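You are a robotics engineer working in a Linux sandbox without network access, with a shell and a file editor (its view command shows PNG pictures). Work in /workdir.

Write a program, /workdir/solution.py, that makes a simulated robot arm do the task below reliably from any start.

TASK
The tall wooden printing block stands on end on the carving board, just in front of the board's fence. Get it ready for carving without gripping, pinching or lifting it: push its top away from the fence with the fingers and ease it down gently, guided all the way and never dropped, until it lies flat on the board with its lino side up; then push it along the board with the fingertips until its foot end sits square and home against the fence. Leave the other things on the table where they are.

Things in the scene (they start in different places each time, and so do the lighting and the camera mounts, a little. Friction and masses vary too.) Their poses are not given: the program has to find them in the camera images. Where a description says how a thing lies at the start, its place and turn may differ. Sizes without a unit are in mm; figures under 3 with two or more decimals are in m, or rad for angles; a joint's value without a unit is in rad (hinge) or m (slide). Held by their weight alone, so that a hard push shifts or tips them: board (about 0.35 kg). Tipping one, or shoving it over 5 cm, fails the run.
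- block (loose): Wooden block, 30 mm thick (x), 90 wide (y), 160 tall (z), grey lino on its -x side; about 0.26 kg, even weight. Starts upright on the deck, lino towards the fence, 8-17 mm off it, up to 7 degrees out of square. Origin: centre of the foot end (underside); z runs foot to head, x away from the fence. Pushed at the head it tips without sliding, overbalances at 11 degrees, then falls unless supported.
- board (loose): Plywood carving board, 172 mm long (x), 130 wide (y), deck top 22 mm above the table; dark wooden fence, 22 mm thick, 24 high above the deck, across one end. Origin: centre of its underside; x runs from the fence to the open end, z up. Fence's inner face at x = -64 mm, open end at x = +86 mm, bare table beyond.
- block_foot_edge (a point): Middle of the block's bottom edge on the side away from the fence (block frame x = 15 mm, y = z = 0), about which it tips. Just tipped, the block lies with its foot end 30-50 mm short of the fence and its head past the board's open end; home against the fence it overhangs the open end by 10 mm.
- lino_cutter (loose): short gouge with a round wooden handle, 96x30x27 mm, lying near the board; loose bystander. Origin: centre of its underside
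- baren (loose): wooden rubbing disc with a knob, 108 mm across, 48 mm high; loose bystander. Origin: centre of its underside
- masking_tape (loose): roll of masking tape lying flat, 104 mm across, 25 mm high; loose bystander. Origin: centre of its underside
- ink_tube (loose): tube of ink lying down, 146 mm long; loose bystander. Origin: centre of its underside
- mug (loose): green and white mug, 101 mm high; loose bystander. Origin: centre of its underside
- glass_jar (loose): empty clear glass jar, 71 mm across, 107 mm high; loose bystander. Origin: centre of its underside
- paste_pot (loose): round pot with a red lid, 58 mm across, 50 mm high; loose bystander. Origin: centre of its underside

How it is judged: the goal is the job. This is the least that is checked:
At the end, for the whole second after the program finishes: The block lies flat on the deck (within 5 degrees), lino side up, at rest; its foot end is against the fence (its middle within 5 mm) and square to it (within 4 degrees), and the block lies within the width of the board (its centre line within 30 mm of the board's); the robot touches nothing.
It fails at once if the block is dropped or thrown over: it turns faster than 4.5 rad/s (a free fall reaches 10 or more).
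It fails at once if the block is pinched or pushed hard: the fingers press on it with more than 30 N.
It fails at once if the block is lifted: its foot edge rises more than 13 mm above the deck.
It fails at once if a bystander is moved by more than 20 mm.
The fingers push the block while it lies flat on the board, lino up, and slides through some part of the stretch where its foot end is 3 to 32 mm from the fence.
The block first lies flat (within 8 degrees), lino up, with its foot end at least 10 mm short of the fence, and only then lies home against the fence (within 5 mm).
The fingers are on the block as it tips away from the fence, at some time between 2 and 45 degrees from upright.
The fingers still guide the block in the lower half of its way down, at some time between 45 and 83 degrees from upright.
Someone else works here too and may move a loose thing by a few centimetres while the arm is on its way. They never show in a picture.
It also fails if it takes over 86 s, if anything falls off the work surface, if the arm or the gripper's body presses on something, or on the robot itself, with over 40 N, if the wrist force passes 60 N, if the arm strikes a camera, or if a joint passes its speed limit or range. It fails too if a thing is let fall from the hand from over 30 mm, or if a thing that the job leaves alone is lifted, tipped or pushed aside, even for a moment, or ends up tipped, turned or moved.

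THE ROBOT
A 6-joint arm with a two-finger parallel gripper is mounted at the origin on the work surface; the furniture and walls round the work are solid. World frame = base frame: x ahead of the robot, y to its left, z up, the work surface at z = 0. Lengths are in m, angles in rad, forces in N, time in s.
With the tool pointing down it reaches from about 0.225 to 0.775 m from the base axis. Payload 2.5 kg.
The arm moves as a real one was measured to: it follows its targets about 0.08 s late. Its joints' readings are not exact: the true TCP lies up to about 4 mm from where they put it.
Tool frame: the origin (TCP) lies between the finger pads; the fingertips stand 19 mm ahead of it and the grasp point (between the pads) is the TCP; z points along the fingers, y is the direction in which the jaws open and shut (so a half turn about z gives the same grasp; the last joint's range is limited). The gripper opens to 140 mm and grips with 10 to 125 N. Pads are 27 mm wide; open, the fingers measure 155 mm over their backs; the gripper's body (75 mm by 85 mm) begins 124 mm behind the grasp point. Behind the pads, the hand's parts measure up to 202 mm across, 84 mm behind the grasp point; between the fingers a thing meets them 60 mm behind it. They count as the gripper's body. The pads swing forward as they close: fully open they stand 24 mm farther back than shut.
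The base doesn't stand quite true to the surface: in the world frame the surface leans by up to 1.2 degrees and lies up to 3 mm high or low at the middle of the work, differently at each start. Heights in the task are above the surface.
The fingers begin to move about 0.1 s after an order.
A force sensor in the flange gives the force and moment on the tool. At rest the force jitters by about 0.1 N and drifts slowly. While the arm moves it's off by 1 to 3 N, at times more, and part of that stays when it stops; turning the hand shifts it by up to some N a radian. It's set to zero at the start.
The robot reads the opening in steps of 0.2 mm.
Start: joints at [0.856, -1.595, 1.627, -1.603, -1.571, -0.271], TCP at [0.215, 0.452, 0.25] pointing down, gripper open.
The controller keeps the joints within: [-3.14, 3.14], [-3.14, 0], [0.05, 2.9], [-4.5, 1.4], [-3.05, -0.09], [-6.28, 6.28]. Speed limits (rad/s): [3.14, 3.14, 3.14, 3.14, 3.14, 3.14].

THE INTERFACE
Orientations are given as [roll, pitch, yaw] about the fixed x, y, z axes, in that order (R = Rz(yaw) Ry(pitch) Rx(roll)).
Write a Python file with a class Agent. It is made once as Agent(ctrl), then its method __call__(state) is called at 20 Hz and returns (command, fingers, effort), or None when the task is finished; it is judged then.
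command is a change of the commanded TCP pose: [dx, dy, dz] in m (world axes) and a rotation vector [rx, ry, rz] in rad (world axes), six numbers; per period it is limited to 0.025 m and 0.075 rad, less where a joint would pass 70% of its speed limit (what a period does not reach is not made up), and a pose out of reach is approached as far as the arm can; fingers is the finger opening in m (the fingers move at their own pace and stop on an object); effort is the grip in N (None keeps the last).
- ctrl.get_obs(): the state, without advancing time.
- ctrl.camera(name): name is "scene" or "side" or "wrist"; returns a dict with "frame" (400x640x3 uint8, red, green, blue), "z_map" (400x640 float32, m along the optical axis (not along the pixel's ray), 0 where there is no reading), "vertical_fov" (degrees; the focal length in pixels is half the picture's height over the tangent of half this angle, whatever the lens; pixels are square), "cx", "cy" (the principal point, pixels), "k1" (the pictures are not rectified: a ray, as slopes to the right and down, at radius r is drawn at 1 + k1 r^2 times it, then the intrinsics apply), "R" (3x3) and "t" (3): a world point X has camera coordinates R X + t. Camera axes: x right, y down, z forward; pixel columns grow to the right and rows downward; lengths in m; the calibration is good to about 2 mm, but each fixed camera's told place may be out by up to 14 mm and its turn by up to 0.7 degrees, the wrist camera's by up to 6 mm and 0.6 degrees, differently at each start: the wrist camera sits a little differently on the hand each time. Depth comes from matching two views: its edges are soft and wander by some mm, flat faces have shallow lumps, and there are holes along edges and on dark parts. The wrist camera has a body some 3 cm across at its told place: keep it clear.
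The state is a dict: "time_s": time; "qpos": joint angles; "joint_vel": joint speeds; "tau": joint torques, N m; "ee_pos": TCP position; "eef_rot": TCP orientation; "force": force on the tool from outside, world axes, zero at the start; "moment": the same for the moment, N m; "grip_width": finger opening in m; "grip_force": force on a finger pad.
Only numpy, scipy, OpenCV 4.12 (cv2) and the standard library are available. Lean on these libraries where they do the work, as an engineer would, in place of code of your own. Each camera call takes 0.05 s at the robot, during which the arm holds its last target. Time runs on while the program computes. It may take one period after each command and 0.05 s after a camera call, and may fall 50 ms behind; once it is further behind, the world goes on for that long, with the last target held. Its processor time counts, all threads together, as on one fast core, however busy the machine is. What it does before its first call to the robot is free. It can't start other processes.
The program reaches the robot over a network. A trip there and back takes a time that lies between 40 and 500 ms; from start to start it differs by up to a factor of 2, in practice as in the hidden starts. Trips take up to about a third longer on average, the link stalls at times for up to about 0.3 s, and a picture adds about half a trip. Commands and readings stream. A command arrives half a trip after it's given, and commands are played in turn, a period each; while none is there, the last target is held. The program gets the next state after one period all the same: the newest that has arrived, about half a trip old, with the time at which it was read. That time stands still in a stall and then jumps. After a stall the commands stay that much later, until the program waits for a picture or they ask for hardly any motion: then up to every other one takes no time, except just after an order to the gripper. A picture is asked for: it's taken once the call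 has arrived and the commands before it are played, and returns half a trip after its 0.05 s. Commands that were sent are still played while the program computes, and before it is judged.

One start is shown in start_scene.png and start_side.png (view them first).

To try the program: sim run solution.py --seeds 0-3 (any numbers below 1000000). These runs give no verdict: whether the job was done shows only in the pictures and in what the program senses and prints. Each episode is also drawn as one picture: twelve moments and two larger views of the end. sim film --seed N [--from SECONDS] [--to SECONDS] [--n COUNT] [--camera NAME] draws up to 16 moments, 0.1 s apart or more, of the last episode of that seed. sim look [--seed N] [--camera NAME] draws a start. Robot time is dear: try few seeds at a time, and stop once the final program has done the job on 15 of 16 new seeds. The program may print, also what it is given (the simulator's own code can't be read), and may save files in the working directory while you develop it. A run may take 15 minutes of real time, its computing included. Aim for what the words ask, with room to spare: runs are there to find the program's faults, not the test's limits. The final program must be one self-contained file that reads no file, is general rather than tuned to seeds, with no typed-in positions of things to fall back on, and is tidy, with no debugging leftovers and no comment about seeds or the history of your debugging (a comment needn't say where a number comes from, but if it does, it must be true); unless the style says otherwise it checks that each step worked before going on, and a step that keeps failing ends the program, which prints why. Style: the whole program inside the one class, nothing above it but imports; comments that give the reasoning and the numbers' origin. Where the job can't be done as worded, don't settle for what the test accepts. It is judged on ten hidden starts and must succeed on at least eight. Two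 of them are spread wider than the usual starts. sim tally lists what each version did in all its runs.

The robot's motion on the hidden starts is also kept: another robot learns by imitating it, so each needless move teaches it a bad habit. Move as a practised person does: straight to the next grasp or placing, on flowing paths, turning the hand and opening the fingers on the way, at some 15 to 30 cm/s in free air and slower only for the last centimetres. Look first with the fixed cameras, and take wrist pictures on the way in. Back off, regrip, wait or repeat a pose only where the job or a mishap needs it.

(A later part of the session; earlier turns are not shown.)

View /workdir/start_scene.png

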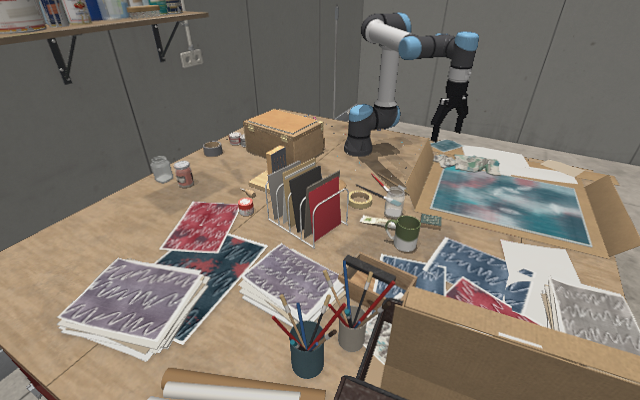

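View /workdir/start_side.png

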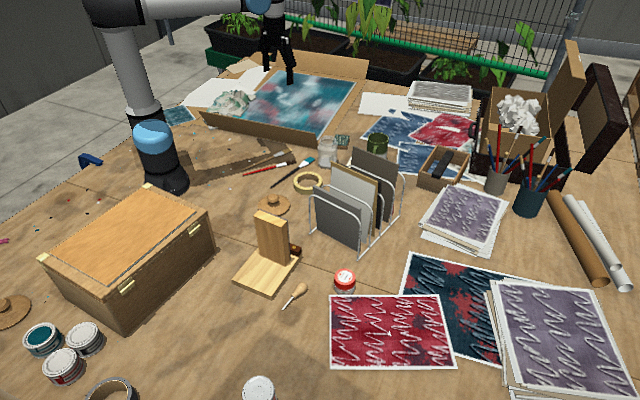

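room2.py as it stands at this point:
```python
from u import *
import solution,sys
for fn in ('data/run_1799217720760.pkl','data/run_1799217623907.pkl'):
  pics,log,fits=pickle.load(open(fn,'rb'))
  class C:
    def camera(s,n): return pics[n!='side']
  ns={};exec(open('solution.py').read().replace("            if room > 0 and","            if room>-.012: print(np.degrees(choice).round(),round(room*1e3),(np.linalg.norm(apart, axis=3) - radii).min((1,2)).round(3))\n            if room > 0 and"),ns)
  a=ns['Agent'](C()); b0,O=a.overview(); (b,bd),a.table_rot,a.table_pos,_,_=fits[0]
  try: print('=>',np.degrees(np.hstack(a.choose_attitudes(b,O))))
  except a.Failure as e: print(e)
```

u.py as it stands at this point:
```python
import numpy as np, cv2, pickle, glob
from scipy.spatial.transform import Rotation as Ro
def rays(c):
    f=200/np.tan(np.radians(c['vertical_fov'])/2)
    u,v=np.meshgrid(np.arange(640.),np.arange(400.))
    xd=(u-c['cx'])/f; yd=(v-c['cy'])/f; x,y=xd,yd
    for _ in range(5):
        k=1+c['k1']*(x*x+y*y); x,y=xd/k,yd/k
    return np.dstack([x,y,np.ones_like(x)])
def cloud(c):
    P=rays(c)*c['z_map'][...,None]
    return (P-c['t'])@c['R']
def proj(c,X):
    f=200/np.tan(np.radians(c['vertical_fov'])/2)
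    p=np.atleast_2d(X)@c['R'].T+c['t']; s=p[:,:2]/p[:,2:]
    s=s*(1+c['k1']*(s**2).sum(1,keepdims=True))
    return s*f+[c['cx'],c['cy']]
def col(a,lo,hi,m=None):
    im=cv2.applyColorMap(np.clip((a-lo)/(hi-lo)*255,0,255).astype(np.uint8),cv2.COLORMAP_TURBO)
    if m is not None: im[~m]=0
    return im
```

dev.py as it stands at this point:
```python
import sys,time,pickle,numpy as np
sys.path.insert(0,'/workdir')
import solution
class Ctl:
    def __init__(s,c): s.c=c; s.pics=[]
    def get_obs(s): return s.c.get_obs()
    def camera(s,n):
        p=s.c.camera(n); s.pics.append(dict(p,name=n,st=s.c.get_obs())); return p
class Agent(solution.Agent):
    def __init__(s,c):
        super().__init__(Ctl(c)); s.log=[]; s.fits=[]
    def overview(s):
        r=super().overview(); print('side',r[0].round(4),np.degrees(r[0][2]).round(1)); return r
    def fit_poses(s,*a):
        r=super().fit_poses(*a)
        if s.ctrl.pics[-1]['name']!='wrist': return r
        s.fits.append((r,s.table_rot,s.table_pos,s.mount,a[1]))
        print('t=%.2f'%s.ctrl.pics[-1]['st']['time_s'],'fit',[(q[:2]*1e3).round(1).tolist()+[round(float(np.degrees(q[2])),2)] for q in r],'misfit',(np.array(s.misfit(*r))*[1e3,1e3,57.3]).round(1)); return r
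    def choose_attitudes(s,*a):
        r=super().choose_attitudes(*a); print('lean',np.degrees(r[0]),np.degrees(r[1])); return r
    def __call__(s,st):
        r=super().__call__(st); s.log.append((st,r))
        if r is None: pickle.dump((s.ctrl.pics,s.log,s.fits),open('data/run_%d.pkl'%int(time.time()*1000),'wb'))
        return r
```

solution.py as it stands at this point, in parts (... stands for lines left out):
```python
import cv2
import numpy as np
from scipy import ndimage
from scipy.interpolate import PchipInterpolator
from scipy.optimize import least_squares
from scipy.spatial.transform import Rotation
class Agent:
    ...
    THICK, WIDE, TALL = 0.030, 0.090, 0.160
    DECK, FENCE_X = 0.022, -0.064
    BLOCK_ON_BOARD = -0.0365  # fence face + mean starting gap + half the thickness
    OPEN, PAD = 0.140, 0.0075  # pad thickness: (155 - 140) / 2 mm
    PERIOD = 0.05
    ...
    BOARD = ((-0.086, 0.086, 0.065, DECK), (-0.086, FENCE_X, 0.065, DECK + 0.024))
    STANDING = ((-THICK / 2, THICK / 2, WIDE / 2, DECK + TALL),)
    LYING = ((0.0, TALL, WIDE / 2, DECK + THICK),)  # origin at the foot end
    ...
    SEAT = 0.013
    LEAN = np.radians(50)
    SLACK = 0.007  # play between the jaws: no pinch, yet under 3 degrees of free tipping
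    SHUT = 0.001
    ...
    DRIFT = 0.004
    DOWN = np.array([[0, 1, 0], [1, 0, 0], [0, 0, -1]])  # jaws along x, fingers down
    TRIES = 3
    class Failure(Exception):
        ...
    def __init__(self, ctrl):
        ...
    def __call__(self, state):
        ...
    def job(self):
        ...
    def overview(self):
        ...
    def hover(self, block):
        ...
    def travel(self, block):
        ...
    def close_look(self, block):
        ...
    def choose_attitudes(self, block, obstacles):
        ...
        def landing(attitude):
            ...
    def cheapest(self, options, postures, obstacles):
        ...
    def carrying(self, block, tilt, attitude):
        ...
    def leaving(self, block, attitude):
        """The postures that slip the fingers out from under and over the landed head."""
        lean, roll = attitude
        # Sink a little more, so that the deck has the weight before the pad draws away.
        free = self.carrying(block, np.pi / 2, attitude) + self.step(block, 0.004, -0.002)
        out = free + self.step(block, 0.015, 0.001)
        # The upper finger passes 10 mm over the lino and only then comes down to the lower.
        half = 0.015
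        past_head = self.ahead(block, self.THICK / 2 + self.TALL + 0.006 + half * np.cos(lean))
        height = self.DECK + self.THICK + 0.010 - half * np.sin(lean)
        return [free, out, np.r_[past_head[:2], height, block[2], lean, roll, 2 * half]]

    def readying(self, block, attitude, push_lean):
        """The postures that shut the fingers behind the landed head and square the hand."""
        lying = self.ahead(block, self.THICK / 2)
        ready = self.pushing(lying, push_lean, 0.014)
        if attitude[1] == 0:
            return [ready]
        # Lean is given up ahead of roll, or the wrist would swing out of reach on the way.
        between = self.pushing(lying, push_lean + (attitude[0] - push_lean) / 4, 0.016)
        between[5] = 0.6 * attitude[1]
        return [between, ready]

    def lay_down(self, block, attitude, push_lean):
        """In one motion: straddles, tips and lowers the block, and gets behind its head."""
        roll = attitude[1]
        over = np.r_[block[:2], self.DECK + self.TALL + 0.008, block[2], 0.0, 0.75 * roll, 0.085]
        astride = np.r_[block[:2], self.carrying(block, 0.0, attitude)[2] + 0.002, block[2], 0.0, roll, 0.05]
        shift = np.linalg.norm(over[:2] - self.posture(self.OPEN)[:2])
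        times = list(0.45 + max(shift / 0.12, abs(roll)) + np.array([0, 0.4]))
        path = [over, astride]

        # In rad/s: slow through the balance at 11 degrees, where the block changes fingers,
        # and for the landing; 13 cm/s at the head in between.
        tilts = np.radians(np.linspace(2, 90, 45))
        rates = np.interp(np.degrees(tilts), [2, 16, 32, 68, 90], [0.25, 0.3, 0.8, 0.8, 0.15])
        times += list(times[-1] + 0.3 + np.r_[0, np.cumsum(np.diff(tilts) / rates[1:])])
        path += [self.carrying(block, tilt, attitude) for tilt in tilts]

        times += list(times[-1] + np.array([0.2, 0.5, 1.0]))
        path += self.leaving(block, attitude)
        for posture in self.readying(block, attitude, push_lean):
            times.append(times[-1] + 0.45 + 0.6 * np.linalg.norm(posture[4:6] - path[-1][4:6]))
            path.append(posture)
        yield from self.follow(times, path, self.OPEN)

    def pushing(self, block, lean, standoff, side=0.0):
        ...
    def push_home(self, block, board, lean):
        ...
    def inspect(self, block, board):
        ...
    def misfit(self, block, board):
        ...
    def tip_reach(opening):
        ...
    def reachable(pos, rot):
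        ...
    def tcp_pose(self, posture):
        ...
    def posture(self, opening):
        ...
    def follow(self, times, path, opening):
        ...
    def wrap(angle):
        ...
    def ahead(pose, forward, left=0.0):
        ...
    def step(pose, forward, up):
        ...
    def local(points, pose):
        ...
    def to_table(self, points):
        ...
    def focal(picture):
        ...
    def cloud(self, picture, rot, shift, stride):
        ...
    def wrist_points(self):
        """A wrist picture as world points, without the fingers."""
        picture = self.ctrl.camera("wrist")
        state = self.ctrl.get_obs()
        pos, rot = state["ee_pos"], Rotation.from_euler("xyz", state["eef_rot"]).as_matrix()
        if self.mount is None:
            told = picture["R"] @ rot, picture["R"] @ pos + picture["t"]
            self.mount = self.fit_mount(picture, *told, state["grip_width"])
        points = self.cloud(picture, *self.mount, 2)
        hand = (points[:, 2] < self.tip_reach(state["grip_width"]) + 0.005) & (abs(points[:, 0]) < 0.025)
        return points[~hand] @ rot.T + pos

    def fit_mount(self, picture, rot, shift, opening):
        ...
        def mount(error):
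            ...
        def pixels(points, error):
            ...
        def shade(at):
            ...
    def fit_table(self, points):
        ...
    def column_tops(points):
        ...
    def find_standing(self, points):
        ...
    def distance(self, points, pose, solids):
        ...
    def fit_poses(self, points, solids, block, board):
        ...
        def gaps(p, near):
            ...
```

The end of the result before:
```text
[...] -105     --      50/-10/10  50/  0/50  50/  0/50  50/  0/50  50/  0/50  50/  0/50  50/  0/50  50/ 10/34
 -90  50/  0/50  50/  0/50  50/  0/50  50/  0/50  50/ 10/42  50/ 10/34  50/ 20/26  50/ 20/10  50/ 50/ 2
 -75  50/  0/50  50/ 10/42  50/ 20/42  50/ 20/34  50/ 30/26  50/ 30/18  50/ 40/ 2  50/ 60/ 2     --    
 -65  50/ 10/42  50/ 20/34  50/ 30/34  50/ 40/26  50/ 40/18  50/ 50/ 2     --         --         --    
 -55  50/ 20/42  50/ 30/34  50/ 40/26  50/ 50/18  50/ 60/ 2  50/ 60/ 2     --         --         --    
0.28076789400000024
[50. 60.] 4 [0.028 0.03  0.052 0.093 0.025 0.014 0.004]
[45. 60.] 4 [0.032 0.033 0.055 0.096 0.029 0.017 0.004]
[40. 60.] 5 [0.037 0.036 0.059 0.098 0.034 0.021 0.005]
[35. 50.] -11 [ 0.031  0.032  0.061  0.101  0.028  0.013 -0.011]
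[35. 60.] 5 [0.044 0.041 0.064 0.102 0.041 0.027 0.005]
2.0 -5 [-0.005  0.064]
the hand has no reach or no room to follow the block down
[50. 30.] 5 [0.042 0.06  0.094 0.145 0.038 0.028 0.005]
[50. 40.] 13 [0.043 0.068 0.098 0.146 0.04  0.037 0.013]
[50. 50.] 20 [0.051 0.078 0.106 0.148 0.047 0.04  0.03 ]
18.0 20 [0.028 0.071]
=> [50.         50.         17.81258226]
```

```bash
cd /workdir; python3 - <<'E'
s=open('solution.py').read()
def rep(a,b):
    global s
    assert s.count(a)==1,a
    s=s.replace(a,b)
rep("height = self.DECK + self.THICK + 0.010 - half * np.sin(lean)","height = self.DECK + self.THICK + 0.010 - half * np.sin(lean) + 0.013 * abs(np.sin(roll))")
rep('''        between = self.pushing(lying, push_lean + (attitude[0] - push_lean) / 4, 0.016)
        between[5] = 0.6 * attitude[1]
''','''        between = self.pushing(lying, push_lean, 0.016)
        between[2] += 0.02 * abs(np.sin(attitude[1]))
        between[5] = 0.7 * attitude[1]
''')
open('solution.py','w').write(s)
E
python3 room2.py; cat > pads.py <<'E'
from u import *
import solution
A=solution.Agent
g=np.array([[x,y,z] for x in np.linspace(-.0135,.0135,7) for y in(0,.00375,.0075) for z in(0,-.005,-.01,-.02,-.04,-.06)])
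for lean,roll,pl in[(50,0,50),(50,0,26),(50,10,42),(50,20,26),(50,30,18),(50,40,2),(50,50,10),(50,60,2),(50,-20,2),(50,-30,2),(40,40,2),(35,50,2)]:
    a=A(None);a.state={'force':np.zeros(3)};b=np.r_[.55,-.15,-1.57];a.pos,a.rot=a.tcp_pose(a.hover(b));L=[];mx=0
    for c,w,_ in a.lay_down(b,np.radians([lean,roll]),np.radians(pl)): L.append((a.pos,a.rot,w));mx=max(mx,np.linalg.norm(c[3:]))
    res=[]
    for lag in(0,1):
      up=[];lo=[];tb=[]
      for i,(p,R,_) in enumerate(L):
        w=L[max(0,i-lag)][2];P=[(g*[1,s,1]+[0,s*w/2,a.tip_reach(w)])@R.T+p for s in(-1,1)]
        d=[]
        for Q in P:
            x,y,z=a.local(Q,a.ahead(b,.015)).T;e=np.array([x-.16,abs(y)-.045,abs(z-.037)-.015]);d.append((np.linalg.norm(np.maximum(e,0),axis=0)+np.minimum(e.max(0),0)).min())
        up.append(d[0]);lo.append(d[1]);tb.append(P[1][:,2].min())
      k=int(np.argmin(tb));res+=[min(up[k:]),min(lo[k+6:]),min(tb)]
    print(lean,roll,pl,'upper/lower/table',(np.array(res)*1e3).round(1),'maxturn %.3f'%mx,'T',len(L)*.05)
E
python3 pads.py
```

```text
[50. 60.] 4 [0.028 0.03  0.052 0.093 0.025 0.014 0.004]
[45. 60.] 4 [0.032 0.033 0.055 0.096 0.029 0.017 0.004]
[40. 60.] 5 [0.037 0.036 0.059 0.098 0.034 0.021 0.005]
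[35. 50.] -11 [ 0.031  0.032  0.061  0.101  0.028  0.013 -0.011]
[35. 60.] 5 [0.044 0.041 0.064 0.102 0.041 0.027 0.005]
10.0 14 [0.014 0.049]
2.0 20 [0.027 0.064]
=> [50.         60.          1.71887339]
[50. 30.] 7 [0.042 0.06  0.094 0.145 0.038 0.028 0.007]
[50. 40.] 15 [0.043 0.068 0.098 0.146 0.04  0.037 0.015]
[50. 50.] 20 [0.051 0.078 0.106 0.148 0.047 0.04  0.03 ]
18.0 20 [0.051 0.071]
=> [50.         50.         17.81258226]
50 0 50 upper/lower/table [ 8.6 11.2  5.9  8.3 11.4  5.9] maxturn 0.028 T 6.0
50 0 26 upper/lower/table [ 8.4 11.2  5.9  7.8 11.4  5.9] maxturn 0.045 T 6.25
50 10 42 upper/lower/table [ 9.  10.6  5.5  8.4 10.6  5.5] maxturn 0.028 T 6.800000000000001
50 20 26 upper/lower/table [ 8.2 11.2  5.1  7.6 11.3  5.1] maxturn 0.045 T 7.2
50 30 18 upper/lower/table [ 7.5 10.6  4.8  7.2 10.7  4.8] maxturn 0.053 T 7.550000000000001
50 40 2 upper/lower/table [ 6.8 11.1  4.5  6.5 11.3  4.5] maxturn 0.066 T 7.95
50 50 10 upper/lower/table [ 6.7 10.7  4.2  6.3 10.7  4.2] maxturn 0.060 T 8.15
50 60 2 upper/lower/table [ 6.3 10.4  4.   5.9 11.2  4. ] maxturn 0.066 T 8.450000000000001
50 -20 2 upper/lower/table [ 7.7 11.2  5.1  7.3 11.3  5.1] maxturn 0.066 T 7.45
50 -30 2 upper/lower/table [ 7.2 10.6  4.8  6.9 10.7  4.8] maxturn 0.066 T 7.7
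40 40 2 upper/lower/table [ 7.3 13.3  3.5  6.8 13.5  3.5] maxturn 0.059 T 7.8500000000000005
35 50 2 upper/lower/table [ 6.4 13.3  2.9  6.4 13.3  2.9] maxturn 0.055 T 8.05
```

```bash
cd /workdir; python3 - <<'E'
s=open('solution.py').read()
def rep(a,b):
    global s
    assert s.count(a)==1,a
    s=s.replace(a,b)
rep("times[-1] + 0.45 + 0.6 * np.linalg.norm(posture[4:6] - path[-1][4:6]))","times[-1] + max(0.45, 0.25 + 1.2 * np.linalg.norm(posture[4:6] - path[-1][4:6])))")
rep('''        if self.mount is None:
''','''        if np.linalg.norm(pos - self.pos) > 0.003:  # a command was cut short: go on from here
            self.pos, self.rot = pos, rot
        if self.mount is None:
''')
open('solution.py','w').write(s)
E
python3 pads.py | cut -c1-120; sim run dev.py --seeds 110 | grep -v -e ' run$'; sim run dev.py --seeds 100 | grep -v -e ' run$'; sed -i 's/a.mount=mt;/a.mount=mt;a.pos=np.zeros(3);/' an.py; python3 an.py 2
```

View /workdir/m.png

```bash
cd /workdir; cat solution.py; awk 'length>110' solution.py | wc -l
```

```text
50 0 50 upper/lower/table [ 8.6 11.2  5.9  8.3 11.4  5.9] maxturn 0.028 T 6.0
50 0 26 upper/lower/table [ 8.5 11.2  5.9  7.9 11.4  5.9] maxturn 0.042 T 6.300000000000001
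50 10 42 upper/lower/table [ 8.8 10.6  5.5  8.1 10.6  5.5] maxturn 0.028 T 6.6000000000000005
50 20 26 upper/lower/table [ 8.2 11.2  5.1  7.9 11.3  5.1] maxturn 0.041 T 7.2
50 30 18 upper/lower/table [ 7.7 10.6  4.8  7.3 10.7  4.8] maxturn 0.045 T 7.7
50 40 2 upper/lower/table [ 7.2 11.1  4.5  6.8 11.3  4.5] maxturn 0.050 T 8.35
50 50 10 upper/lower/table [ 6.9 10.7  4.2  6.6 10.7  4.2] maxturn 0.048 T 8.55
50 60 2 upper/lower/table [ 6.5 10.3  4.   6.2 11.2  4. ] maxturn 0.049 T 9.05
50 -20 2 upper/lower/table [ 8.1 11.1  5.1  7.7 11.3  5.1] maxturn 0.050 T 7.7
50 -30 2 upper/lower/table [ 7.6 10.6  4.8  7.2 10.7  4.8] maxturn 0.050 T 8.05
40 40 2 upper/lower/table [ 7.5 13.3  3.5  7.2 13.5  3.5] maxturn 0.047 T 8.15
35 50 2 upper/lower/table [ 6.4 13.3  2.9  6.4 13.3  2.9] maxturn 0.045 T 8.4
seed 110: ran (17.79 s, 0.26 s of it while the program computed)
  peaks (forces smoothed over 0.04 s; joint_speed as a share of its limit): {'wrist_N': 12.13, 'joint_speed': 0.4}
  printed:
    side [ 0.6493 -0.2319 -1.1745] -67.3
    t=4.24 fit [[648.5, -223.0, -66.0], [667.4, -252.2, -70.46]] misfit [30.1 -8.1  4.5]
    lean [50. 60.] 1.7188733853924696
    t=13.53 fit [[654.5, -231.8, -67.21], [671.3, -253.4, -67.54]] misfit [37.7 -7.2  0.3]
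    t=16.43 fit [[642.6, -191.3, -70.49], [670.8, -253.1, -67.31]] misfit [-3.9 -2.1 -3.2]
    Pushed: -3.8 mm from the fence, -1.6 deg out of square, -4 mm off the centre line.
    Done: the block lies home against the fence.
seed 110 drawn, picture: /workdir/pics/film_21_110.png
seed 100: ran (14.44 s, 0.14 s of it while the program computed)
  peaks (forces smoothed over 0.04 s; joint_speed as a share of its limit): {'wrist_N': 3.46, 'joint_speed': 0.23}
  printed:
    side [ 0.5329 -0.2236 -1.7659] -101.2
    t=3.98 fit [[533.0, -217.2, -102.93], [520.9, -247.7, -108.41]] misfit [31.3  1.8  5.5]
    lean [50.  0.] 50.0
    t=10.22 fit [[530.6, -226.9, -103.02], [520.6, -245.1, -107.69]] misfit [43.6  4.   4.7]
    t=13.12 fit [[547.6, -186.2, -108.22], [520.6, -244.3, -107.52]] misfit [ 0.4  8.3 -0.7]
    Pushed: 0.4 mm from the fence, -0.4 deg out of square, 8 mm off the centre line.
    Done: the block lies home against the fence.
seed 100 drawn, picture: /workdir/pics/film_22_100.png
data/run_1799217850420.pkl
  table@land 0.0 deck 0.3 top -0.1
  table@land 0.0 deck 0.4 top 0.4
  table@land -0.0 deck 0.7 top 0.6
data/run_1799217908020.pkl
  table@land 0.0 deck 0.4 top -0.2
  table@land -1.4 deck 0.3 top -0.7
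  table@land -1.4 deck -0.3 top -0.6
```

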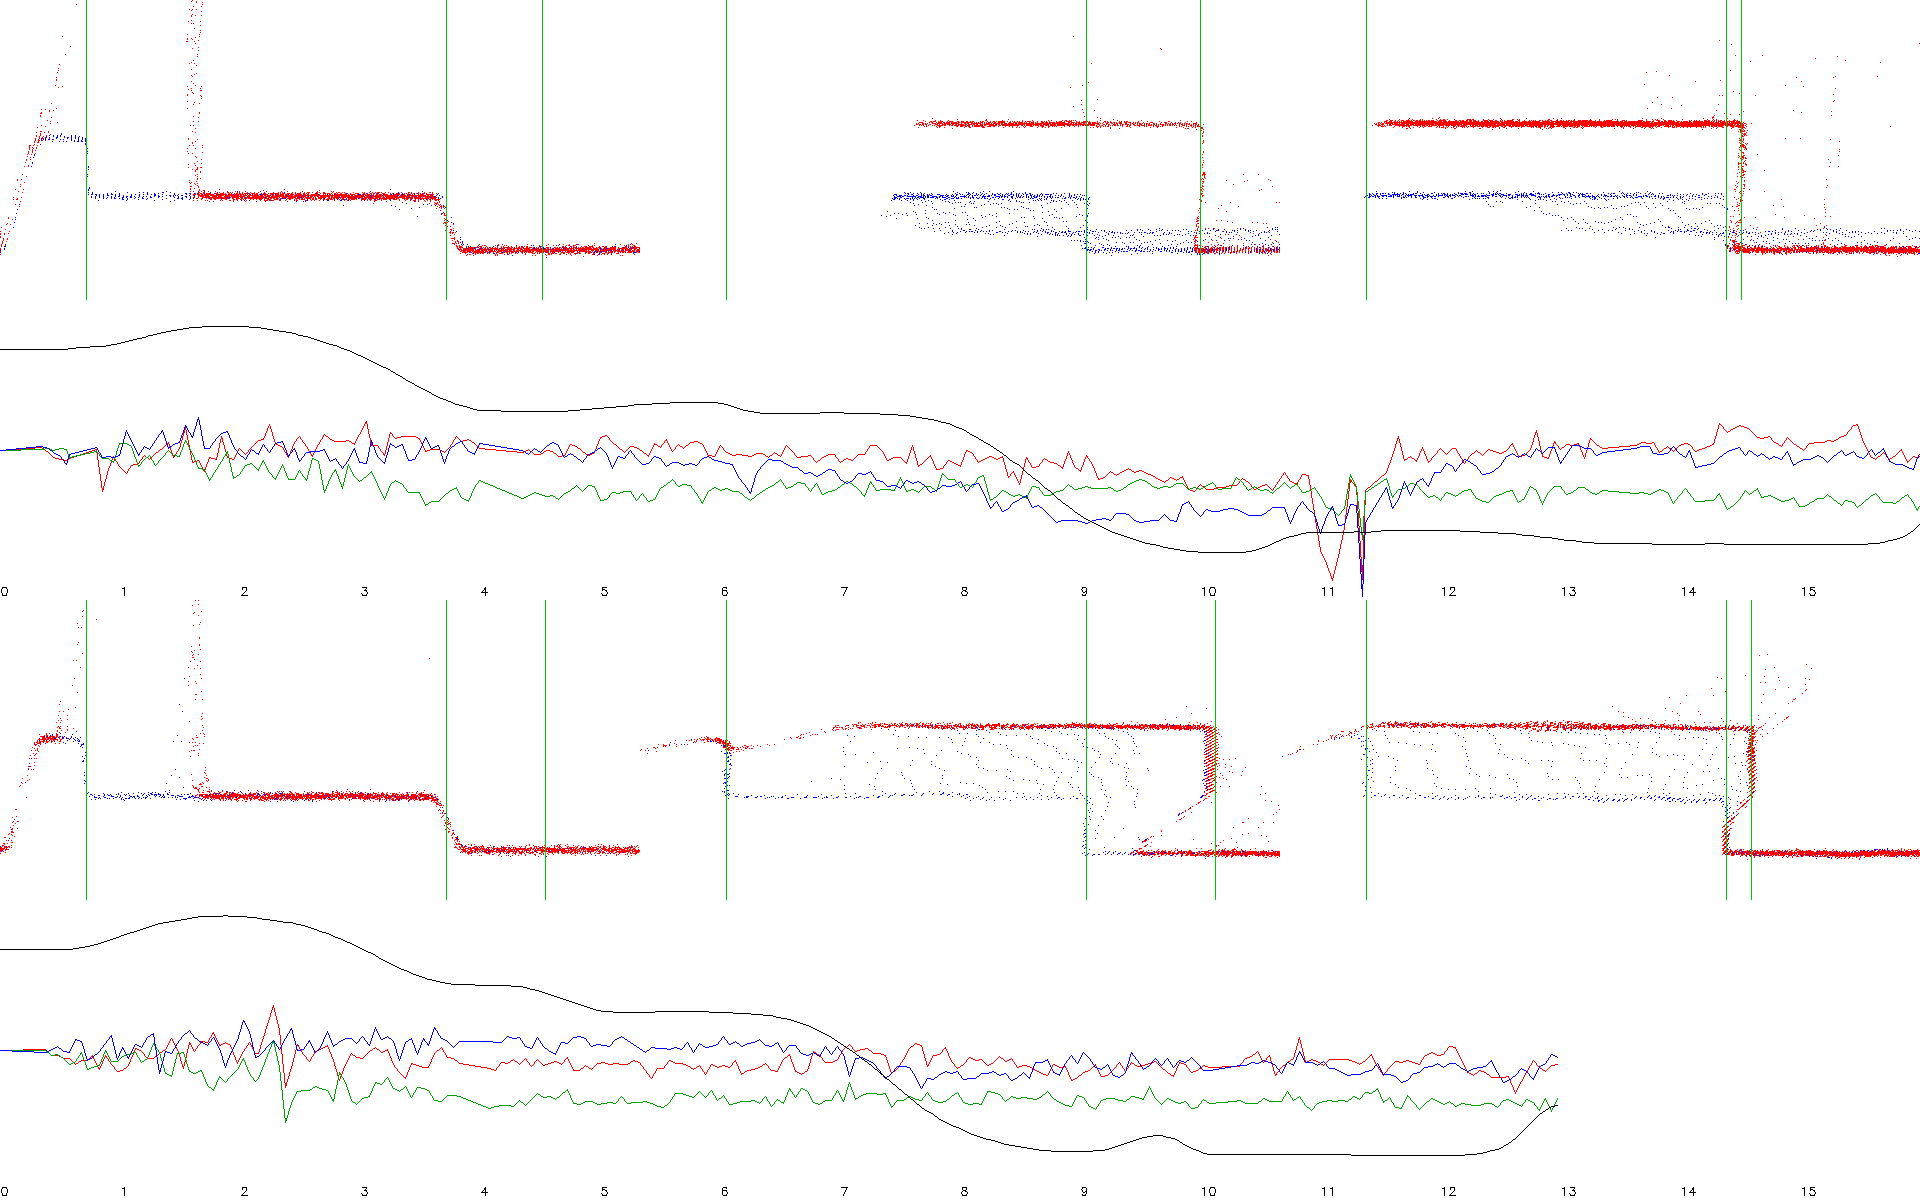

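```text
import cv2
import numpy as np
from scipy import ndimage
from scipy.interpolate import PchipInterpolator
from scipy.optimize import least_squares
from scipy.spatial.transform import Rotation


class Agent:
    """Tips the printing block, lowers it on one finger and pushes it home.

    The open jaws straddle the block's head and never close on it. The rear finger pushes
    it past its balance, it leans on the front pad, and that pad follows the head's arc
    until the deck takes the weight. The fingertips then push it to the fence, steering it
    square. The block's 1 to 2 N are less than the force sensor's error, so every step is
    planned and checked with the cameras.

    Planning is done in the table frame (z = 0 on the measured surface). A thing's pose is
    (x, y, yaw). A hand posture is (x, y, z, yaw, lean, roll, opening): the point midway
    between the fingertips, the heading of the jaw axis, the hand's lean towards that
    heading, and its sideways roll about the jaw axis, which keeps the pads in their planes.
    """

    # Sizes from the task description.
    THICK, WIDE, TALL = 0.030, 0.090, 0.160
    DECK, FENCE_X = 0.022, -0.064
    BLOCK_ON_BOARD = -0.0365  # fence face + mean starting gap + half the thickness
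    OPEN, PAD = 0.140, 0.0075  # pad thickness: (155 - 140) / 2 mm
    PERIOD = 0.05

    # Solids as (x_min, x_max, half width, top), each reaching down into the table.
    BOARD = ((-0.086, 0.086, 0.065, DECK), (-0.086, FENCE_X, 0.065, DECK + 0.024))
    STANDING = ((-THICK / 2, THICK / 2, WIDE / 2, DECK + TALL),)
    LYING = ((0.0, TALL, WIDE / 2, DECK + THICK),)  # origin at the foot end

    # The head's edge rides this far up the pad. With the hand leaning 50 degrees, that
    # leaves the fingertip 8 mm over the table as the block lands.
    SEAT = 0.013
    LEAN = np.radians(50)
    SLACK = 0.007  # play between the jaws: no pinch, yet under 3 degrees of free tipping
    SHUT = 0.001
    # The arm's own error: seen from the leaning hand, the board lay 2 to 5 mm farther
    # towards its fence end than seen from above. Unmet, that would use up the seat.
    DRIFT = 0.004
    DOWN = np.array([[0, 1, 0], [1, 0, 0], [0, 0, -1]])  # jaws along x, fingers down
    TRIES = 3

    class Failure(Exception):
        """A step did not work and cannot be put right."""

    def __init__(self, ctrl):
        self.ctrl = ctrl
        self.state = None
        self.pos = self.rot = None  # commanded TCP pose
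        self.table_rot, self.table_pos = np.eye(3), np.zeros(3)
        self.mount = None  # wrist camera in the tool frame, as (R, t)
        self.script = self.job()

    def __call__(self, state):
        self.state = state
        try:
            return next(self.script, None)
        except self.Failure as why:
            print(f"Stopped: {why}.")
            return None

    # ------------------------------------------------------------------ the job

    def job(self):
        self.pos = np.array(self.state["ee_pos"], float)
        self.rot = Rotation.from_euler("xyz", self.state["eef_rot"]).as_matrix()
        block, obstacles = self.overview()
        yield from self.travel(block)
        block, board = yield from self.close_look(block)
        attitude, push_lean = self.choose_attitudes(block, obstacles)
        yield from self.lay_down(block, attitude, push_lean)

        block = self.ahead(block, self.THICK / 2)  # the tipping edge is now the foot end
        board = self.ahead(board, -self.DRIFT * push_lean / self.LEAN)
        block, board = self.inspect(block, board)
        for _ in range(self.TRIES):
            block = yield from self.push_home(block, board, push_lean)
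            block, board = self.inspect(block, board)
            gap, side, skew = self.misfit(block, board)
            print(f"Pushed: {gap * 1e3:.1f} mm from the fence, {np.degrees(skew):.1f} deg out of "
                  f"square, {side * 1e3:.0f} mm off the centre line.")
            # Clearly inside the 5 mm, 4 degrees and 30 mm asked for.
            if gap < 0.003 and abs(skew) < np.radians(2.5) and abs(side) < 0.025:
                print("Done: the block lies home against the fence.")
                return
        raise self.Failure("the block will not go square and home against the fence")

    def overview(self):
        """The standing block and the tops of all things, from the two fixed cameras."""
        for _ in range(self.TRIES):
            block, obstacles = None, []
            # The side camera faces the deck; the scene camera sees the far table's edge.
            for picture in [self.ctrl.camera(name) for name in ("side", "scene")]:
                # Depth is smeared at its steps, which would join up things that stand apart.
                depth = picture["z_map"]
                spread = cv2.morphologyEx(depth, cv2.MORPH_GRADIENT, np.ones((3, 3), np.uint8))
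                picture = dict(picture, z_map=np.where(spread < 0.03 * depth, depth, 0))
                points = self.cloud(picture, picture["R"], picture["t"], 1)
                radius = np.hypot(points[:, 0], points[:, 1])
                in_reach = points[(radius > 0.2) & (radius < 0.9)]
                self.fit_table(in_reach)
                obstacles.append(self.column_tops(self.to_table(points[radius < 1.1])))
                if block is None:
                    block, _ = self.find_standing(self.to_table(in_reach))
            if block is not None:
                return block, np.vstack(obstacles)
        raise self.Failure("the fixed cameras show no block standing on a board")

    def hover(self, block):
        """Open fingertips 25 mm over the block: too high to hit it if it has been moved."""
        return np.r_[block[:2], self.DECK + self.TALL + 0.025, block[2], 0.0, 0.0, self.OPEN]

    def travel(self, block):
        """One arc to the hover, high over the clutter and dropping only at its end."""
        start, goal = self.posture(self.OPEN), self.hover(block)
        goal[3] = start[3] + self.wrap(goal[3] - start[3])
        duration = 0.7 + np.linalg.norm(goal[:3] - start[:3]) / 0.28
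        times = np.linspace(0, duration, 40)
        # Speed ramps up to 28 cm/s in 0.6 s and down again in 0.8 s.
        speed = np.minimum(1, np.minimum(times / 0.6, (duration - times) / 0.8))
        s = np.r_[0, np.cumsum(speed[1:] + speed[:-1])][:, None]
        s /= s[-1]
        path = start + s * (goal - start)
        path[:, 2:3] += 0.2 * s * (1 - s)  # 5 cm higher in the middle
        yield from self.follow(times[1:], path[1:], self.OPEN)

    def close_look(self, block):
        """Measures table, block and board from the hover, in case they have been moved."""
        for _ in range(self.TRIES):
            points = self.wrist_points()
            around = np.linalg.norm(self.to_table(points)[:, :2] - block[:2], axis=1) < 0.3
            self.fit_table(points[around])
            block, board = self.find_standing(self.to_table(points))
            if block is not None:
                return block, board
            block, _ = self.overview()
            yield from self.follow([1.0], [self.hover(block)], self.OPEN)
        raise self.Failure("the wrist camera does not find the standing block")

    def choose_attitudes(self, block, obstacles):
        """The hand's (lean, roll) at the landing and its lean for the push.

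        Leaning makes the pad a shelf rather than a wall, so that the block's weight does
        not skid its foot: 50 degrees, if reach and room allow. But leaning also carries the
        wrist far out and low; rolling swings it back into reach or away from a neighbour.
        """
        # The hand is low only beyond the board, which ends 0.125 m from the block.
        at = self.local(obstacles, block)
        obstacles = obstacles[(abs(at[:, 0] - 0.35) < 0.2) & (abs(at[:, 1]) < 0.35)]

        def landing(attitude):
            path = [self.carrying(block, tilt, attitude) for tilt in np.radians([90, 75, 60, 45])]
            return path + self.leaving(block, attitude)

        # With less lean the head creeps down the pad, so a degree of it costs more than roll.
        options = [(2.0 * less + 0.4 * abs(roll), np.array([self.LEAN - np.radians(less), np.radians(roll)]))
                   for less in (0, 5, 10, 15) for roll in range(-30, 61, 10)]
        attitude = self.cheapest(options, landing, obstacles)
        # The push needs no shelf: the hand stands up again only as far as it has to.
        options = [(np.degrees(attitude[0] - lean) / 2, lean) for lean in np.linspace(attitude[0], 0.03, 7)]
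        return attitude, self.cheapest(options, lambda lean: self.readying(block, attitude, lean), obstacles)

    def cheapest(self, options, postures, obstacles):
        """The best of (cost, choice) in reach; each mm of room short of 20 costs 3 more."""
        # Balls in the tool frame round the front finger's links, the camera, body and wrist.
        balls = np.array([[0, 0.01, -0.07], [0, 0.045, -0.11], [0.075, 0.023, -0.205]]
                         + [[0, 0, z] for z in np.arange(-0.15, -0.36, -0.03)])
        radii = np.r_[0.025, 0.03, 0.025, np.full(len(balls) - 3, 0.05)][:, None]
        best, least = None, np.inf
        for cost, choice in sorted(options, key=lambda option: option[0]):
            if cost >= least:
                break
            path = postures(choice)
            poses = [self.tcp_pose(posture) for posture in path]
            if not all(self.reachable(*pose) for pose in poses):
                continue
            centres = np.array([pos + balls @ rot.T for pos, rot in poses])
            # The first ball moves out with the finger.
            centres[:, 0] += [rot[:, 1] * posture[6] / 2 for (_, rot), posture in zip(poses, path)]
            centres = self.to_table(centres)
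            if (centres[..., 2:] - radii).min() < 0.008:  # too near the table
                continue
            apart = centres[:, :, None] - obstacles
            apart[..., 2] = np.maximum(apart[..., 2], 0)  # a column is solid below its top
            room = (np.linalg.norm(apart, axis=3) - radii).min(initial=0.02)
            cost += 3000 * (0.02 - room)
            if room > 0 and cost < least:
                best, least = choice, cost
        if best is None:
            raise self.Failure("the hand has no reach or no room to follow the block down")
        return best

    def carrying(self, block, tilt, attitude):
        """The posture in which the front pad holds the head's edge at a given tilt."""
        final_lean, roll = attitude
        share = tilt / (np.pi / 2)
        # The hand first turns with the block, then lags it, easing into its final lean.
        lean = final_lean * (1 - (1 - share) ** (np.pi / 2 / final_lean))
        lag = tilt - lean
        # The block lies ever more aslant between the jaws; they open to keep clear of it.
        opening = self.THICK / np.cos(lag) + self.SEAT * np.tan(lag) + self.SLACK + 0.012 * lag
        # Rolled, a corner of the pad, 13 mm from its middle, dips: most of that counts as seat.
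        seat = self.SEAT - 0.010 * abs(np.sin(roll))
        forward = (self.THICK / 2 + self.TALL * np.sin(tilt) - self.DRIFT * share
                   - seat * np.sin(lean) - opening / 2 * np.cos(lean))
        height = self.DECK + self.TALL * np.cos(tilt) - seat * np.cos(lean) + opening / 2 * np.sin(lean)
        return np.r_[self.ahead(block, forward)[:2], height, block[2], lean, roll, opening]

    def leaving(self, block, attitude):
        """The postures that slip the fingers out from under and over the landed head."""
        lean, roll = attitude
        # Sink a little more, so that the deck has the weight before the pad draws away.
        free = self.carrying(block, np.pi / 2, attitude) + self.step(block, 0.004, -0.002)
        out = free + self.step(block, 0.015, 0.001)
        # The upper finger passes 10 mm over the lino and only then comes down to the lower.
        half = 0.015
        past_head = self.ahead(block, self.THICK / 2 + self.TALL + 0.006 + half * np.cos(lean))
        height = self.DECK + self.THICK + 0.010 - half * np.sin(lean) + 0.013 * abs(np.sin(roll))
        return [free, out, np.r_[past_head[:2], height, block[2], lean, roll, 2 * half]]

    def readying(self, block, attitude, push_lean):
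        """The postures that shut the fingers behind the landed head and square the hand."""
        lying = self.ahead(block, self.THICK / 2)
        ready = self.pushing(lying, push_lean, 0.014)
        if attitude[1] == 0:
            return [ready]
        # Lean is given up ahead of roll, or the wrist would swing out of reach on the way.
        between = self.pushing(lying, push_lean, 0.016)
        between[2] += 0.02 * abs(np.sin(attitude[1]))
        between[5] = 0.7 * attitude[1]
        return [between, ready]

    def lay_down(self, block, attitude, push_lean):
        """In one motion: straddles, tips and lowers the block, and gets behind its head."""
        roll = attitude[1]
        over = np.r_[block[:2], self.DECK + self.TALL + 0.008, block[2], 0.0, 0.75 * roll, 0.085]
        astride = np.r_[block[:2], self.carrying(block, 0.0, attitude)[2] + 0.002, block[2], 0.0, roll, 0.05]
        shift = np.linalg.norm(over[:2] - self.posture(self.OPEN)[:2])
        times = list(0.45 + max(shift / 0.12, abs(roll)) + np.array([0, 0.4]))
        path = [over, astride]

        # In rad/s: slow through the balance at 11 degrees, where the block changes fingers,
        # and for the landing; 13 cm/s at the head in between.
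        tilts = np.radians(np.linspace(2, 90, 45))
        rates = np.interp(np.degrees(tilts), [2, 16, 32, 68, 90], [0.25, 0.3, 0.8, 0.8, 0.15])
        times += list(times[-1] + 0.3 + np.r_[0, np.cumsum(np.diff(tilts) / rates[1:])])
        path += [self.carrying(block, tilt, attitude) for tilt in tilts]

        times += list(times[-1] + np.array([0.2, 0.5, 1.0]))
        path += self.leaving(block, attitude)
        for posture in self.readying(block, attitude, push_lean):
            times.append(times[-1] + max(0.45, 0.25 + 1.2 * np.linalg.norm(posture[4:6] - path[-1][4:6])))
            path.append(posture)
        yield from self.follow(times, path, self.OPEN)

    def pushing(self, block, lean, standoff, side=0.0):
        """Shut fingertips at half the height of the lying block's head, standoff behind it."""
        edge = self.PAD + self.SHUT / 2  # leaning, the upper finger's outer edge leads
        at = self.ahead(block, self.TALL + standoff + edge * np.cos(lean), side)
        height = self.DECK + self.THICK / 2 - edge * np.sin(lean)
        return np.r_[at[:2], height, block[2], lean, 0.0, self.SHUT]

    def push_home(self, block, board, lean):
        """Pushes the block to the fence and backs off; returns where it should lie."""
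        gap, _, skew = self.misfit(block, board)
        # Steered by its head, a sliding block turns about a point a third of its length
        # from the foot (its centre of percussion). That point is moved straight ahead while
< truncated 26 characters >n out, in the first four fifths of the way.
        pivot = self.TALL / 3
        track = np.r_[self.ahead(block, pivot)[:2], block[2] - skew / 2]
        # If a corner is already on the fence, pushing at the lagging side swings it home.
        cornered = gap < self.WIDE / 2 * abs(np.sin(skew)) + 0.003
        side = -np.sign(skew) * 0.025 if cornered else 0.0
        stroke = max(gap, 0.0) + 0.0015  # beyond the fence by the measuring error

        times = [0.6 if cornered else 0.35]
        path = [self.pushing(block, lean, 0.004, side)]
        for share in (0.2, 0.4, 0.6, 0.8, 1.0):
            at = self.ahead(track, -share * stroke)
            goal = self.ahead(np.r_[at[:2], block[2] - skew * min(share / 0.8, 1)], -pivot)
            # Some 4 cm/s, and half that on to the fence.
            times.append(times[-1] + (0.1 + stroke / 5 / 0.07) * (2 if share == 1 else 1))
            path.append(self.pushing(goal, lean, 0.0, side))
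        # Let go straight back, then rise to where the camera sees the whole board.
        times += list(times[-1] + np.array([0.1, 0.4, 0.9]))
        path += [path[-1] + self.step(goal, *away) for away in ((0, 0), (0.012, 0.006), (0.025, 0.05))]
        yield from self.follow(times, path, self.SHUT)
        return goal

    def inspect(self, block, board):
        """Measures the lying block and the board, and checks that the block is flat on it."""
        for _ in range(self.TRIES):
            points = self.to_table(self.wrist_points())
            seen, seen_board = self.fit_poses(points, self.LYING, block, board)
            at = self.local(points, seen)
            top = at[(abs(at[:, 0] - self.TALL / 2) < 0.07) & (abs(at[:, 1]) < 0.038)]
            flat = abs(top[:, 2] - self.DECK - self.THICK) < 0.005
            if flat.sum() < 200 or flat.mean() < 0.7:
                continue
            # The block now hides much of the board: its heading is best averaged with the
            # earlier one, and without the fence in view the earlier pose is the better.
            raised = points[points[:, 2] > self.DECK + 0.008]
            if (self.distance(raised, seen_board, self.BOARD[1:]) < 0.003).sum() > 30:
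                board = np.r_[seen_board[:2], (seen_board[2] + board[2]) / 2]
            return seen, board
        raise self.Failure("the block is not lying flat on the deck")

    def misfit(self, block, board):
        """The lying block's gap to the fence, offset from the centre line and skew."""
        x, y, _ = self.local(np.r_[block[:2], 0.0], board)
        return x - self.FENCE_X, y, self.wrap(block[2] - board[2])

    # ------------------------------------------------------------------ motion

    @staticmethod
    def tip_reach(opening):
        """Fingertips ahead of the TCP: 100 mm links, 19 mm shut and 24 mm less open."""
        return 0.019 - 0.1 * (np.cos(0.049) - np.sqrt(1 - (opening / 0.2 - 0.049) ** 2))

    @staticmethod
    def reachable(pos, rot):
        """Whether the elbow stays bent by 0.4 rad, well short of the arm's full stretch.

        The lengths are a UR5e's with a 225 mm tool, which match the arm's readings to 1 mm.
        """
        wrist = pos - 0.325 * rot[:, 2] - [0, 0, 0.1625]
        radius = np.hypot(wrist[0], wrist[1])
        if radius < 0.225:
            return False
        base = np.arctan2(wrist[1], wrist[0]) - np.arcsin(0.1333 / radius)
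        shoulder_axis = np.array([-np.sin(base), np.cos(base), 0])
        link = np.cross(shoulder_axis, rot[:, 2])
        span = wrist - 0.1333 * shoulder_axis + 0.0997 * link / np.linalg.norm(link)
        return span @ span < 0.425 ** 2 + 0.3922 ** 2 + 2 * 0.425 * 0.3922 * np.cos(0.4)

    def tcp_pose(self, posture):
        rot = self.table_rot @ Rotation.from_euler("ZYX", posture[3:6]).as_matrix() @ self.DOWN
        tips = self.table_pos + self.table_rot @ posture[:3]
        return tips - rot[:, 2] * self.tip_reach(posture[6]), rot

    def posture(self, opening):
        """The commanded pose as a posture."""
        angles = Rotation.from_matrix(self.table_rot.T @ self.rot @ self.DOWN.T).as_euler("ZYX")
        return np.r_[self.to_table(self.pos + self.rot[:, 2] * self.tip_reach(opening)), angles, opening]

    def follow(self, times, path, opening):
        """Streams one smooth motion from rest to rest through timed postures."""
        path = np.vstack([self.posture(opening), path])
        path[:, 3] = np.unwrap(path[:, 3])
        # Doubling the end points makes the speed zero there.
        curve = PchipInterpolator(np.r_[-1, 0, times, times[-1] + 1], np.vstack([path[0], path, path[-1]]))
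        rest_force = np.array(self.state["force"])
        # The last 0.1 s lets the arm, 0.08 s late, arrive before a picture is taken.
        for now in np.arange(self.PERIOD, times[-1] + 0.1 + self.PERIOD, self.PERIOD):
            if np.linalg.norm(self.state["force"] - rest_force) > 25:
                raise self.Failure("the hand has run into something")
            posture = curve(now)
            pos, rot = self.tcp_pose(posture)
            turn = Rotation.from_matrix(rot @ self.rot.T).as_rotvec()
            command = np.r_[pos - self.pos, turn]
            self.pos, self.rot = pos, rot
            yield command, float(posture[6]), 10.0

    # ------------------------------------------------------------------ plane geometry

    @staticmethod
    def wrap(angle):
        return (angle + np.pi) % (2 * np.pi) - np.pi

    @staticmethod
    def ahead(pose, forward, left=0.0):
        c, s = np.cos(pose[2]), np.sin(pose[2])
        return pose + np.array([c * forward - s * left, s * forward + c * left, 0.0])

    @staticmethod
    def step(pose, forward, up):
        """A change of posture along a thing's x axis and upwards."""
        return np.array([forward * np.cos(pose[2]), forward * np.sin(pose[2]), up, 0, 0, 0, 0])

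    @staticmethod
    def local(points, pose):
        c, s = np.cos(pose[2]), np.sin(pose[2])
        return (points - [pose[0], pose[1], 0]) @ np.array([[c, -s, 0], [s, c, 0], [0, 0, 1]])

    def to_table(self, points):
        return (points - self.table_pos) @ self.table_rot

    # ------------------------------------------------------------------ vision

    @staticmethod
    def focal(picture):
        return picture["z_map"].shape[0] / 2 / np.tan(np.radians(picture["vertical_fov"]) / 2)

    def cloud(self, picture, rot, shift, stride):
        """The points of a depth map, in the frame where camera coordinates = rot X + shift."""
        depth = picture["z_map"]
        rows, cols = (index * stride for index in np.nonzero(depth[::stride, ::stride] > 0))
        drawn = np.c_[cols - picture["cx"], rows - picture["cy"]] / self.focal(picture)
        drawn_r2 = r2 = (drawn ** 2).sum(1)
        for _ in range(3):
            scale = 1 + picture["k1"] * r2
            r2 = drawn_r2 / scale ** 2
        rays = np.c_[drawn / scale[:, None], np.ones(len(drawn))]
        return (rays * depth[rows, cols][:, None] - shift) @ rot

    def wrist_points(self):
        """A wrist picture as world points, without the fingers."""
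        picture = self.ctrl.camera("wrist")
        state = self.ctrl.get_obs()
        pos, rot = state["ee_pos"], Rotation.from_euler("xyz", state["eef_rot"]).as_matrix()
        if np.linalg.norm(pos - self.pos) > 0.003:  # a command was cut short: go on from here
            self.pos, self.rot = pos, rot
        if self.mount is None:
            told = picture["R"] @ rot, picture["R"] @ pos + picture["t"]
            self.mount = self.fit_mount(picture, *told, state["grip_width"])
        points = self.cloud(picture, *self.mount, 2)
        hand = (points[:, 2] < self.tip_reach(state["grip_width"]) + 0.005) & (abs(points[:, 0]) < 0.025)
        return points[~hand] @ rot.T + pos

    def fit_mount(self, picture, rot, shift, opening):
        """Corrects the wrist camera's told mount by the outlines of the two dark pads."""
        half, thick, tip = 0.013, 0.0071, self.tip_reach(opening)  # as measured in pictures
        marks, along = [], []
        for sign in (-1, 1):
            inner, outer = sign * opening / 2, sign * (opening / 2 + thick)
            corners = np.array([[half, outer, tip - 0.03], [half, outer, tip], [half, inner, tip],
                                [-half, inner, tip], [-half, inner, tip - 0.03]])
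            for a, b in zip(corners, corners[1:]):
                marks += [a + (b - a) * share for share in np.linspace(0.2, 0.8, 8)]
                along += [sign * (b - a) * 0.01] * 8
        marks = np.array(marks)

        def mount(error):
            turn = Rotation.from_rotvec(error[3:]).as_matrix()
            return turn @ rot, turn @ shift + error[:3]

        def pixels(points, error):
            r, t = mount(error)
            points = points @ r.T + t
            slopes = points[:, :2] / points[:, 2:]
            slopes *= 1 + picture["k1"] * (slopes ** 2).sum(1, keepdims=True)
            return slopes * self.focal(picture) + [picture["cx"], picture["cy"]]

        grey = cv2.GaussianBlur(picture["frame"].astype(np.float32).mean(2), (0, 0), 0.7)

        def shade(at):
            return ndimage.map_coordinates(grey, [at[..., 1], at[..., 0]], order=1, mode="nearest")

        error = np.zeros(6)
        guess = pixels(marks, error)
        outward = (pixels(marks + along, error) - guess)[:, ::-1] * [-1, 1]
        outward /= np.linalg.norm(outward, axis=1, keepdims=True)
        # 6 mm and 0.6 degrees come to 20 pixels: first slide the whole outline that far.
        slid = guess + np.mgrid[-20:21:2, -20:21:2].reshape(2, -1).T[:, None]
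        contrast = np.log((shade(slid + 4 * outward) + 10) / (shade(slid - 4 * outward) + 10))
        guess = slid[np.clip(contrast, -0.5, 0.5).mean(1).argmax()]
        for span in (7, 3, 2):
            line = guess[:, None] + np.arange(-span, span + 0.1, 0.25)[:, None] * outward[:, None]
            outside, inside = shade(line + 0.75 * outward[:, None]), shade(line - 0.75 * outward[:, None])
            # While the search is wide, favour edges that are dark on their inner side.
            rise = (outside - inside) / (inside + 20 if span > 2 else 1)
            edges = line[np.arange(len(line)), rise.argmax(1)]
            # Spreads: half a pixel for an edge, half the stated limits for the mount.
            fit = least_squares(
                lambda e: np.r_[((pixels(marks, e) - edges) * outward).sum(1) / 0.5, e[:3] / 0.003, e[3:] / 0.005],
                error, loss="soft_l1", x_scale=0.001, ftol=1e-4)
            error, guess = fit.x, pixels(marks, fit.x)
        if np.median(abs(fit.fun[:len(marks)])) > 1.5 or np.linalg.norm(error[:3]) > 0.014:
            print("The pads' outlines are unclear: using the wrist camera's told mount.")
            return rot, shift
        return mount(error)

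    def fit_table(self, points):
        """Sets the table frame from the plane that most points near z = 0 lie in."""
        points = points[::max(1, len(points) // 8000)]
        terms = np.c_[points[:, :2], np.ones(len(points))]
        plane = np.zeros(3)
        for band in (0.03, 0.015, 0.008, 0.004, 0.003):
            near = abs(points[:, 2] - terms @ plane) < band
            plane = np.linalg.lstsq(terms[near], points[near, 2], rcond=None)[0]
        self.table_rot = Rotation.from_rotvec([plane[1], -plane[0], 0]).as_matrix()
        self.table_pos = np.array([0, 0, plane[2]])

    @staticmethod
    def column_tops(points):
        """The highest point in each 10 mm cell that holds several over 30 mm high."""
        points = points[points[:, 2] > 0.03]
        points = points[np.argsort(-points[:, 2])]
        cells = np.floor(points[:, :2] / 0.01) @ [1000, 1]
        _, highest, counts = np.unique(cells, return_index=True, return_counts=True)
        return points[highest[counts >= 3]]

    def find_standing(self, points):
        """Poses of block and board: an upright slab of the right size with a deck before it."""
        top = self.DECK + self.TALL
        tall = points[(points[:, 2] > top - 0.035) & (points[:, 2] < top + 0.012)]
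        low = points[points[:, 2] < 0.04]
        if len(tall) == 0:
            return None, None
        cells = tuple(((tall[:, :2] - tall[:, :2].min(0)) / 0.006).astype(int).T)
        counts = np.zeros([index.max() + 1 for index in cells], int)
        np.add.at(counts, cells, 1)
        labels = ndimage.label(counts >= 2, np.ones((3, 3)))[0][cells]
        best, most = None, 50
        for label in np.flatnonzero(np.bincount(labels)[1:] > 60) + 1:
            slab = tall[labels == label]
            centre, sides, angle = cv2.minAreaRect(slab[:, :2].astype(np.float32))
            if not (0.065 < max(sides) < 0.125 and min(sides) < 0.06
                    and np.percentile(slab[:, 2], 95) > top - 0.015):
                continue
            across = np.radians(angle + 90 * (sides[0] > sides[1]))
            for yaw in (across, across + np.pi):
                pose = np.r_[centre, self.wrap(yaw)]
                at = self.local(low, pose)
                deck = abs(at[(abs(at[:, 0] - 0.075) < 0.03) & (abs(at[:, 1]) < 0.04), 2] - self.DECK) < 0.008
                if deck.sum() > max(most, 0.7 * len(deck)):
                    best, most = pose, deck.sum()
        if best is None:
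            return None, None
        return self.fit_poses(points, self.STANDING, best, self.ahead(best, -self.BLOCK_ON_BOARD))

    def distance(self, points, pose, solids):
        """Signed distance from points to a thing's surface."""
        x, y, z = self.local(points, pose).T
        nearest = np.inf
        for x_min, x_max, half, top in solids:
            beyond = np.array([np.maximum(x_min - x, x - x_max), abs(y) - half, z - top])
            outside = np.sqrt((np.maximum(beyond, 0) ** 2).sum(0))
            nearest = np.minimum(nearest, outside + np.minimum(beyond.max(0), 0))
        return nearest

    def fit_poses(self, points, solids, block, board):
        """Refines the poses of block and board so that the points lie on them or the table."""
        poses = np.r_[block, board]

        def gaps(p, near):
            things = np.minimum(self.distance(near, p[:3], solids), self.distance(near, p[3:], self.BOARD))
            return np.minimum(things, near[:, 2])

        # First coarsely, to catch a poor guess, then at the wrist camera's depth noise.
        for margin, noise in ((0.025, 0.004), (0.008, 0.001)):
            near = points[np.minimum(self.distance(points, poses[:3], solids),
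                                     self.distance(points, poses[3:], self.BOARD)) < margin]
            near = near[::1 + len(near) // 5000]
            poses = least_squares(
                gaps, poses, args=(near,), loss="cauchy", f_scale=noise,
                x_scale=[1, 1, 15] * 2, ftol=1e-5, gtol=None, max_nfev=25).x
        return poses[:3], poses[3:]
1
```

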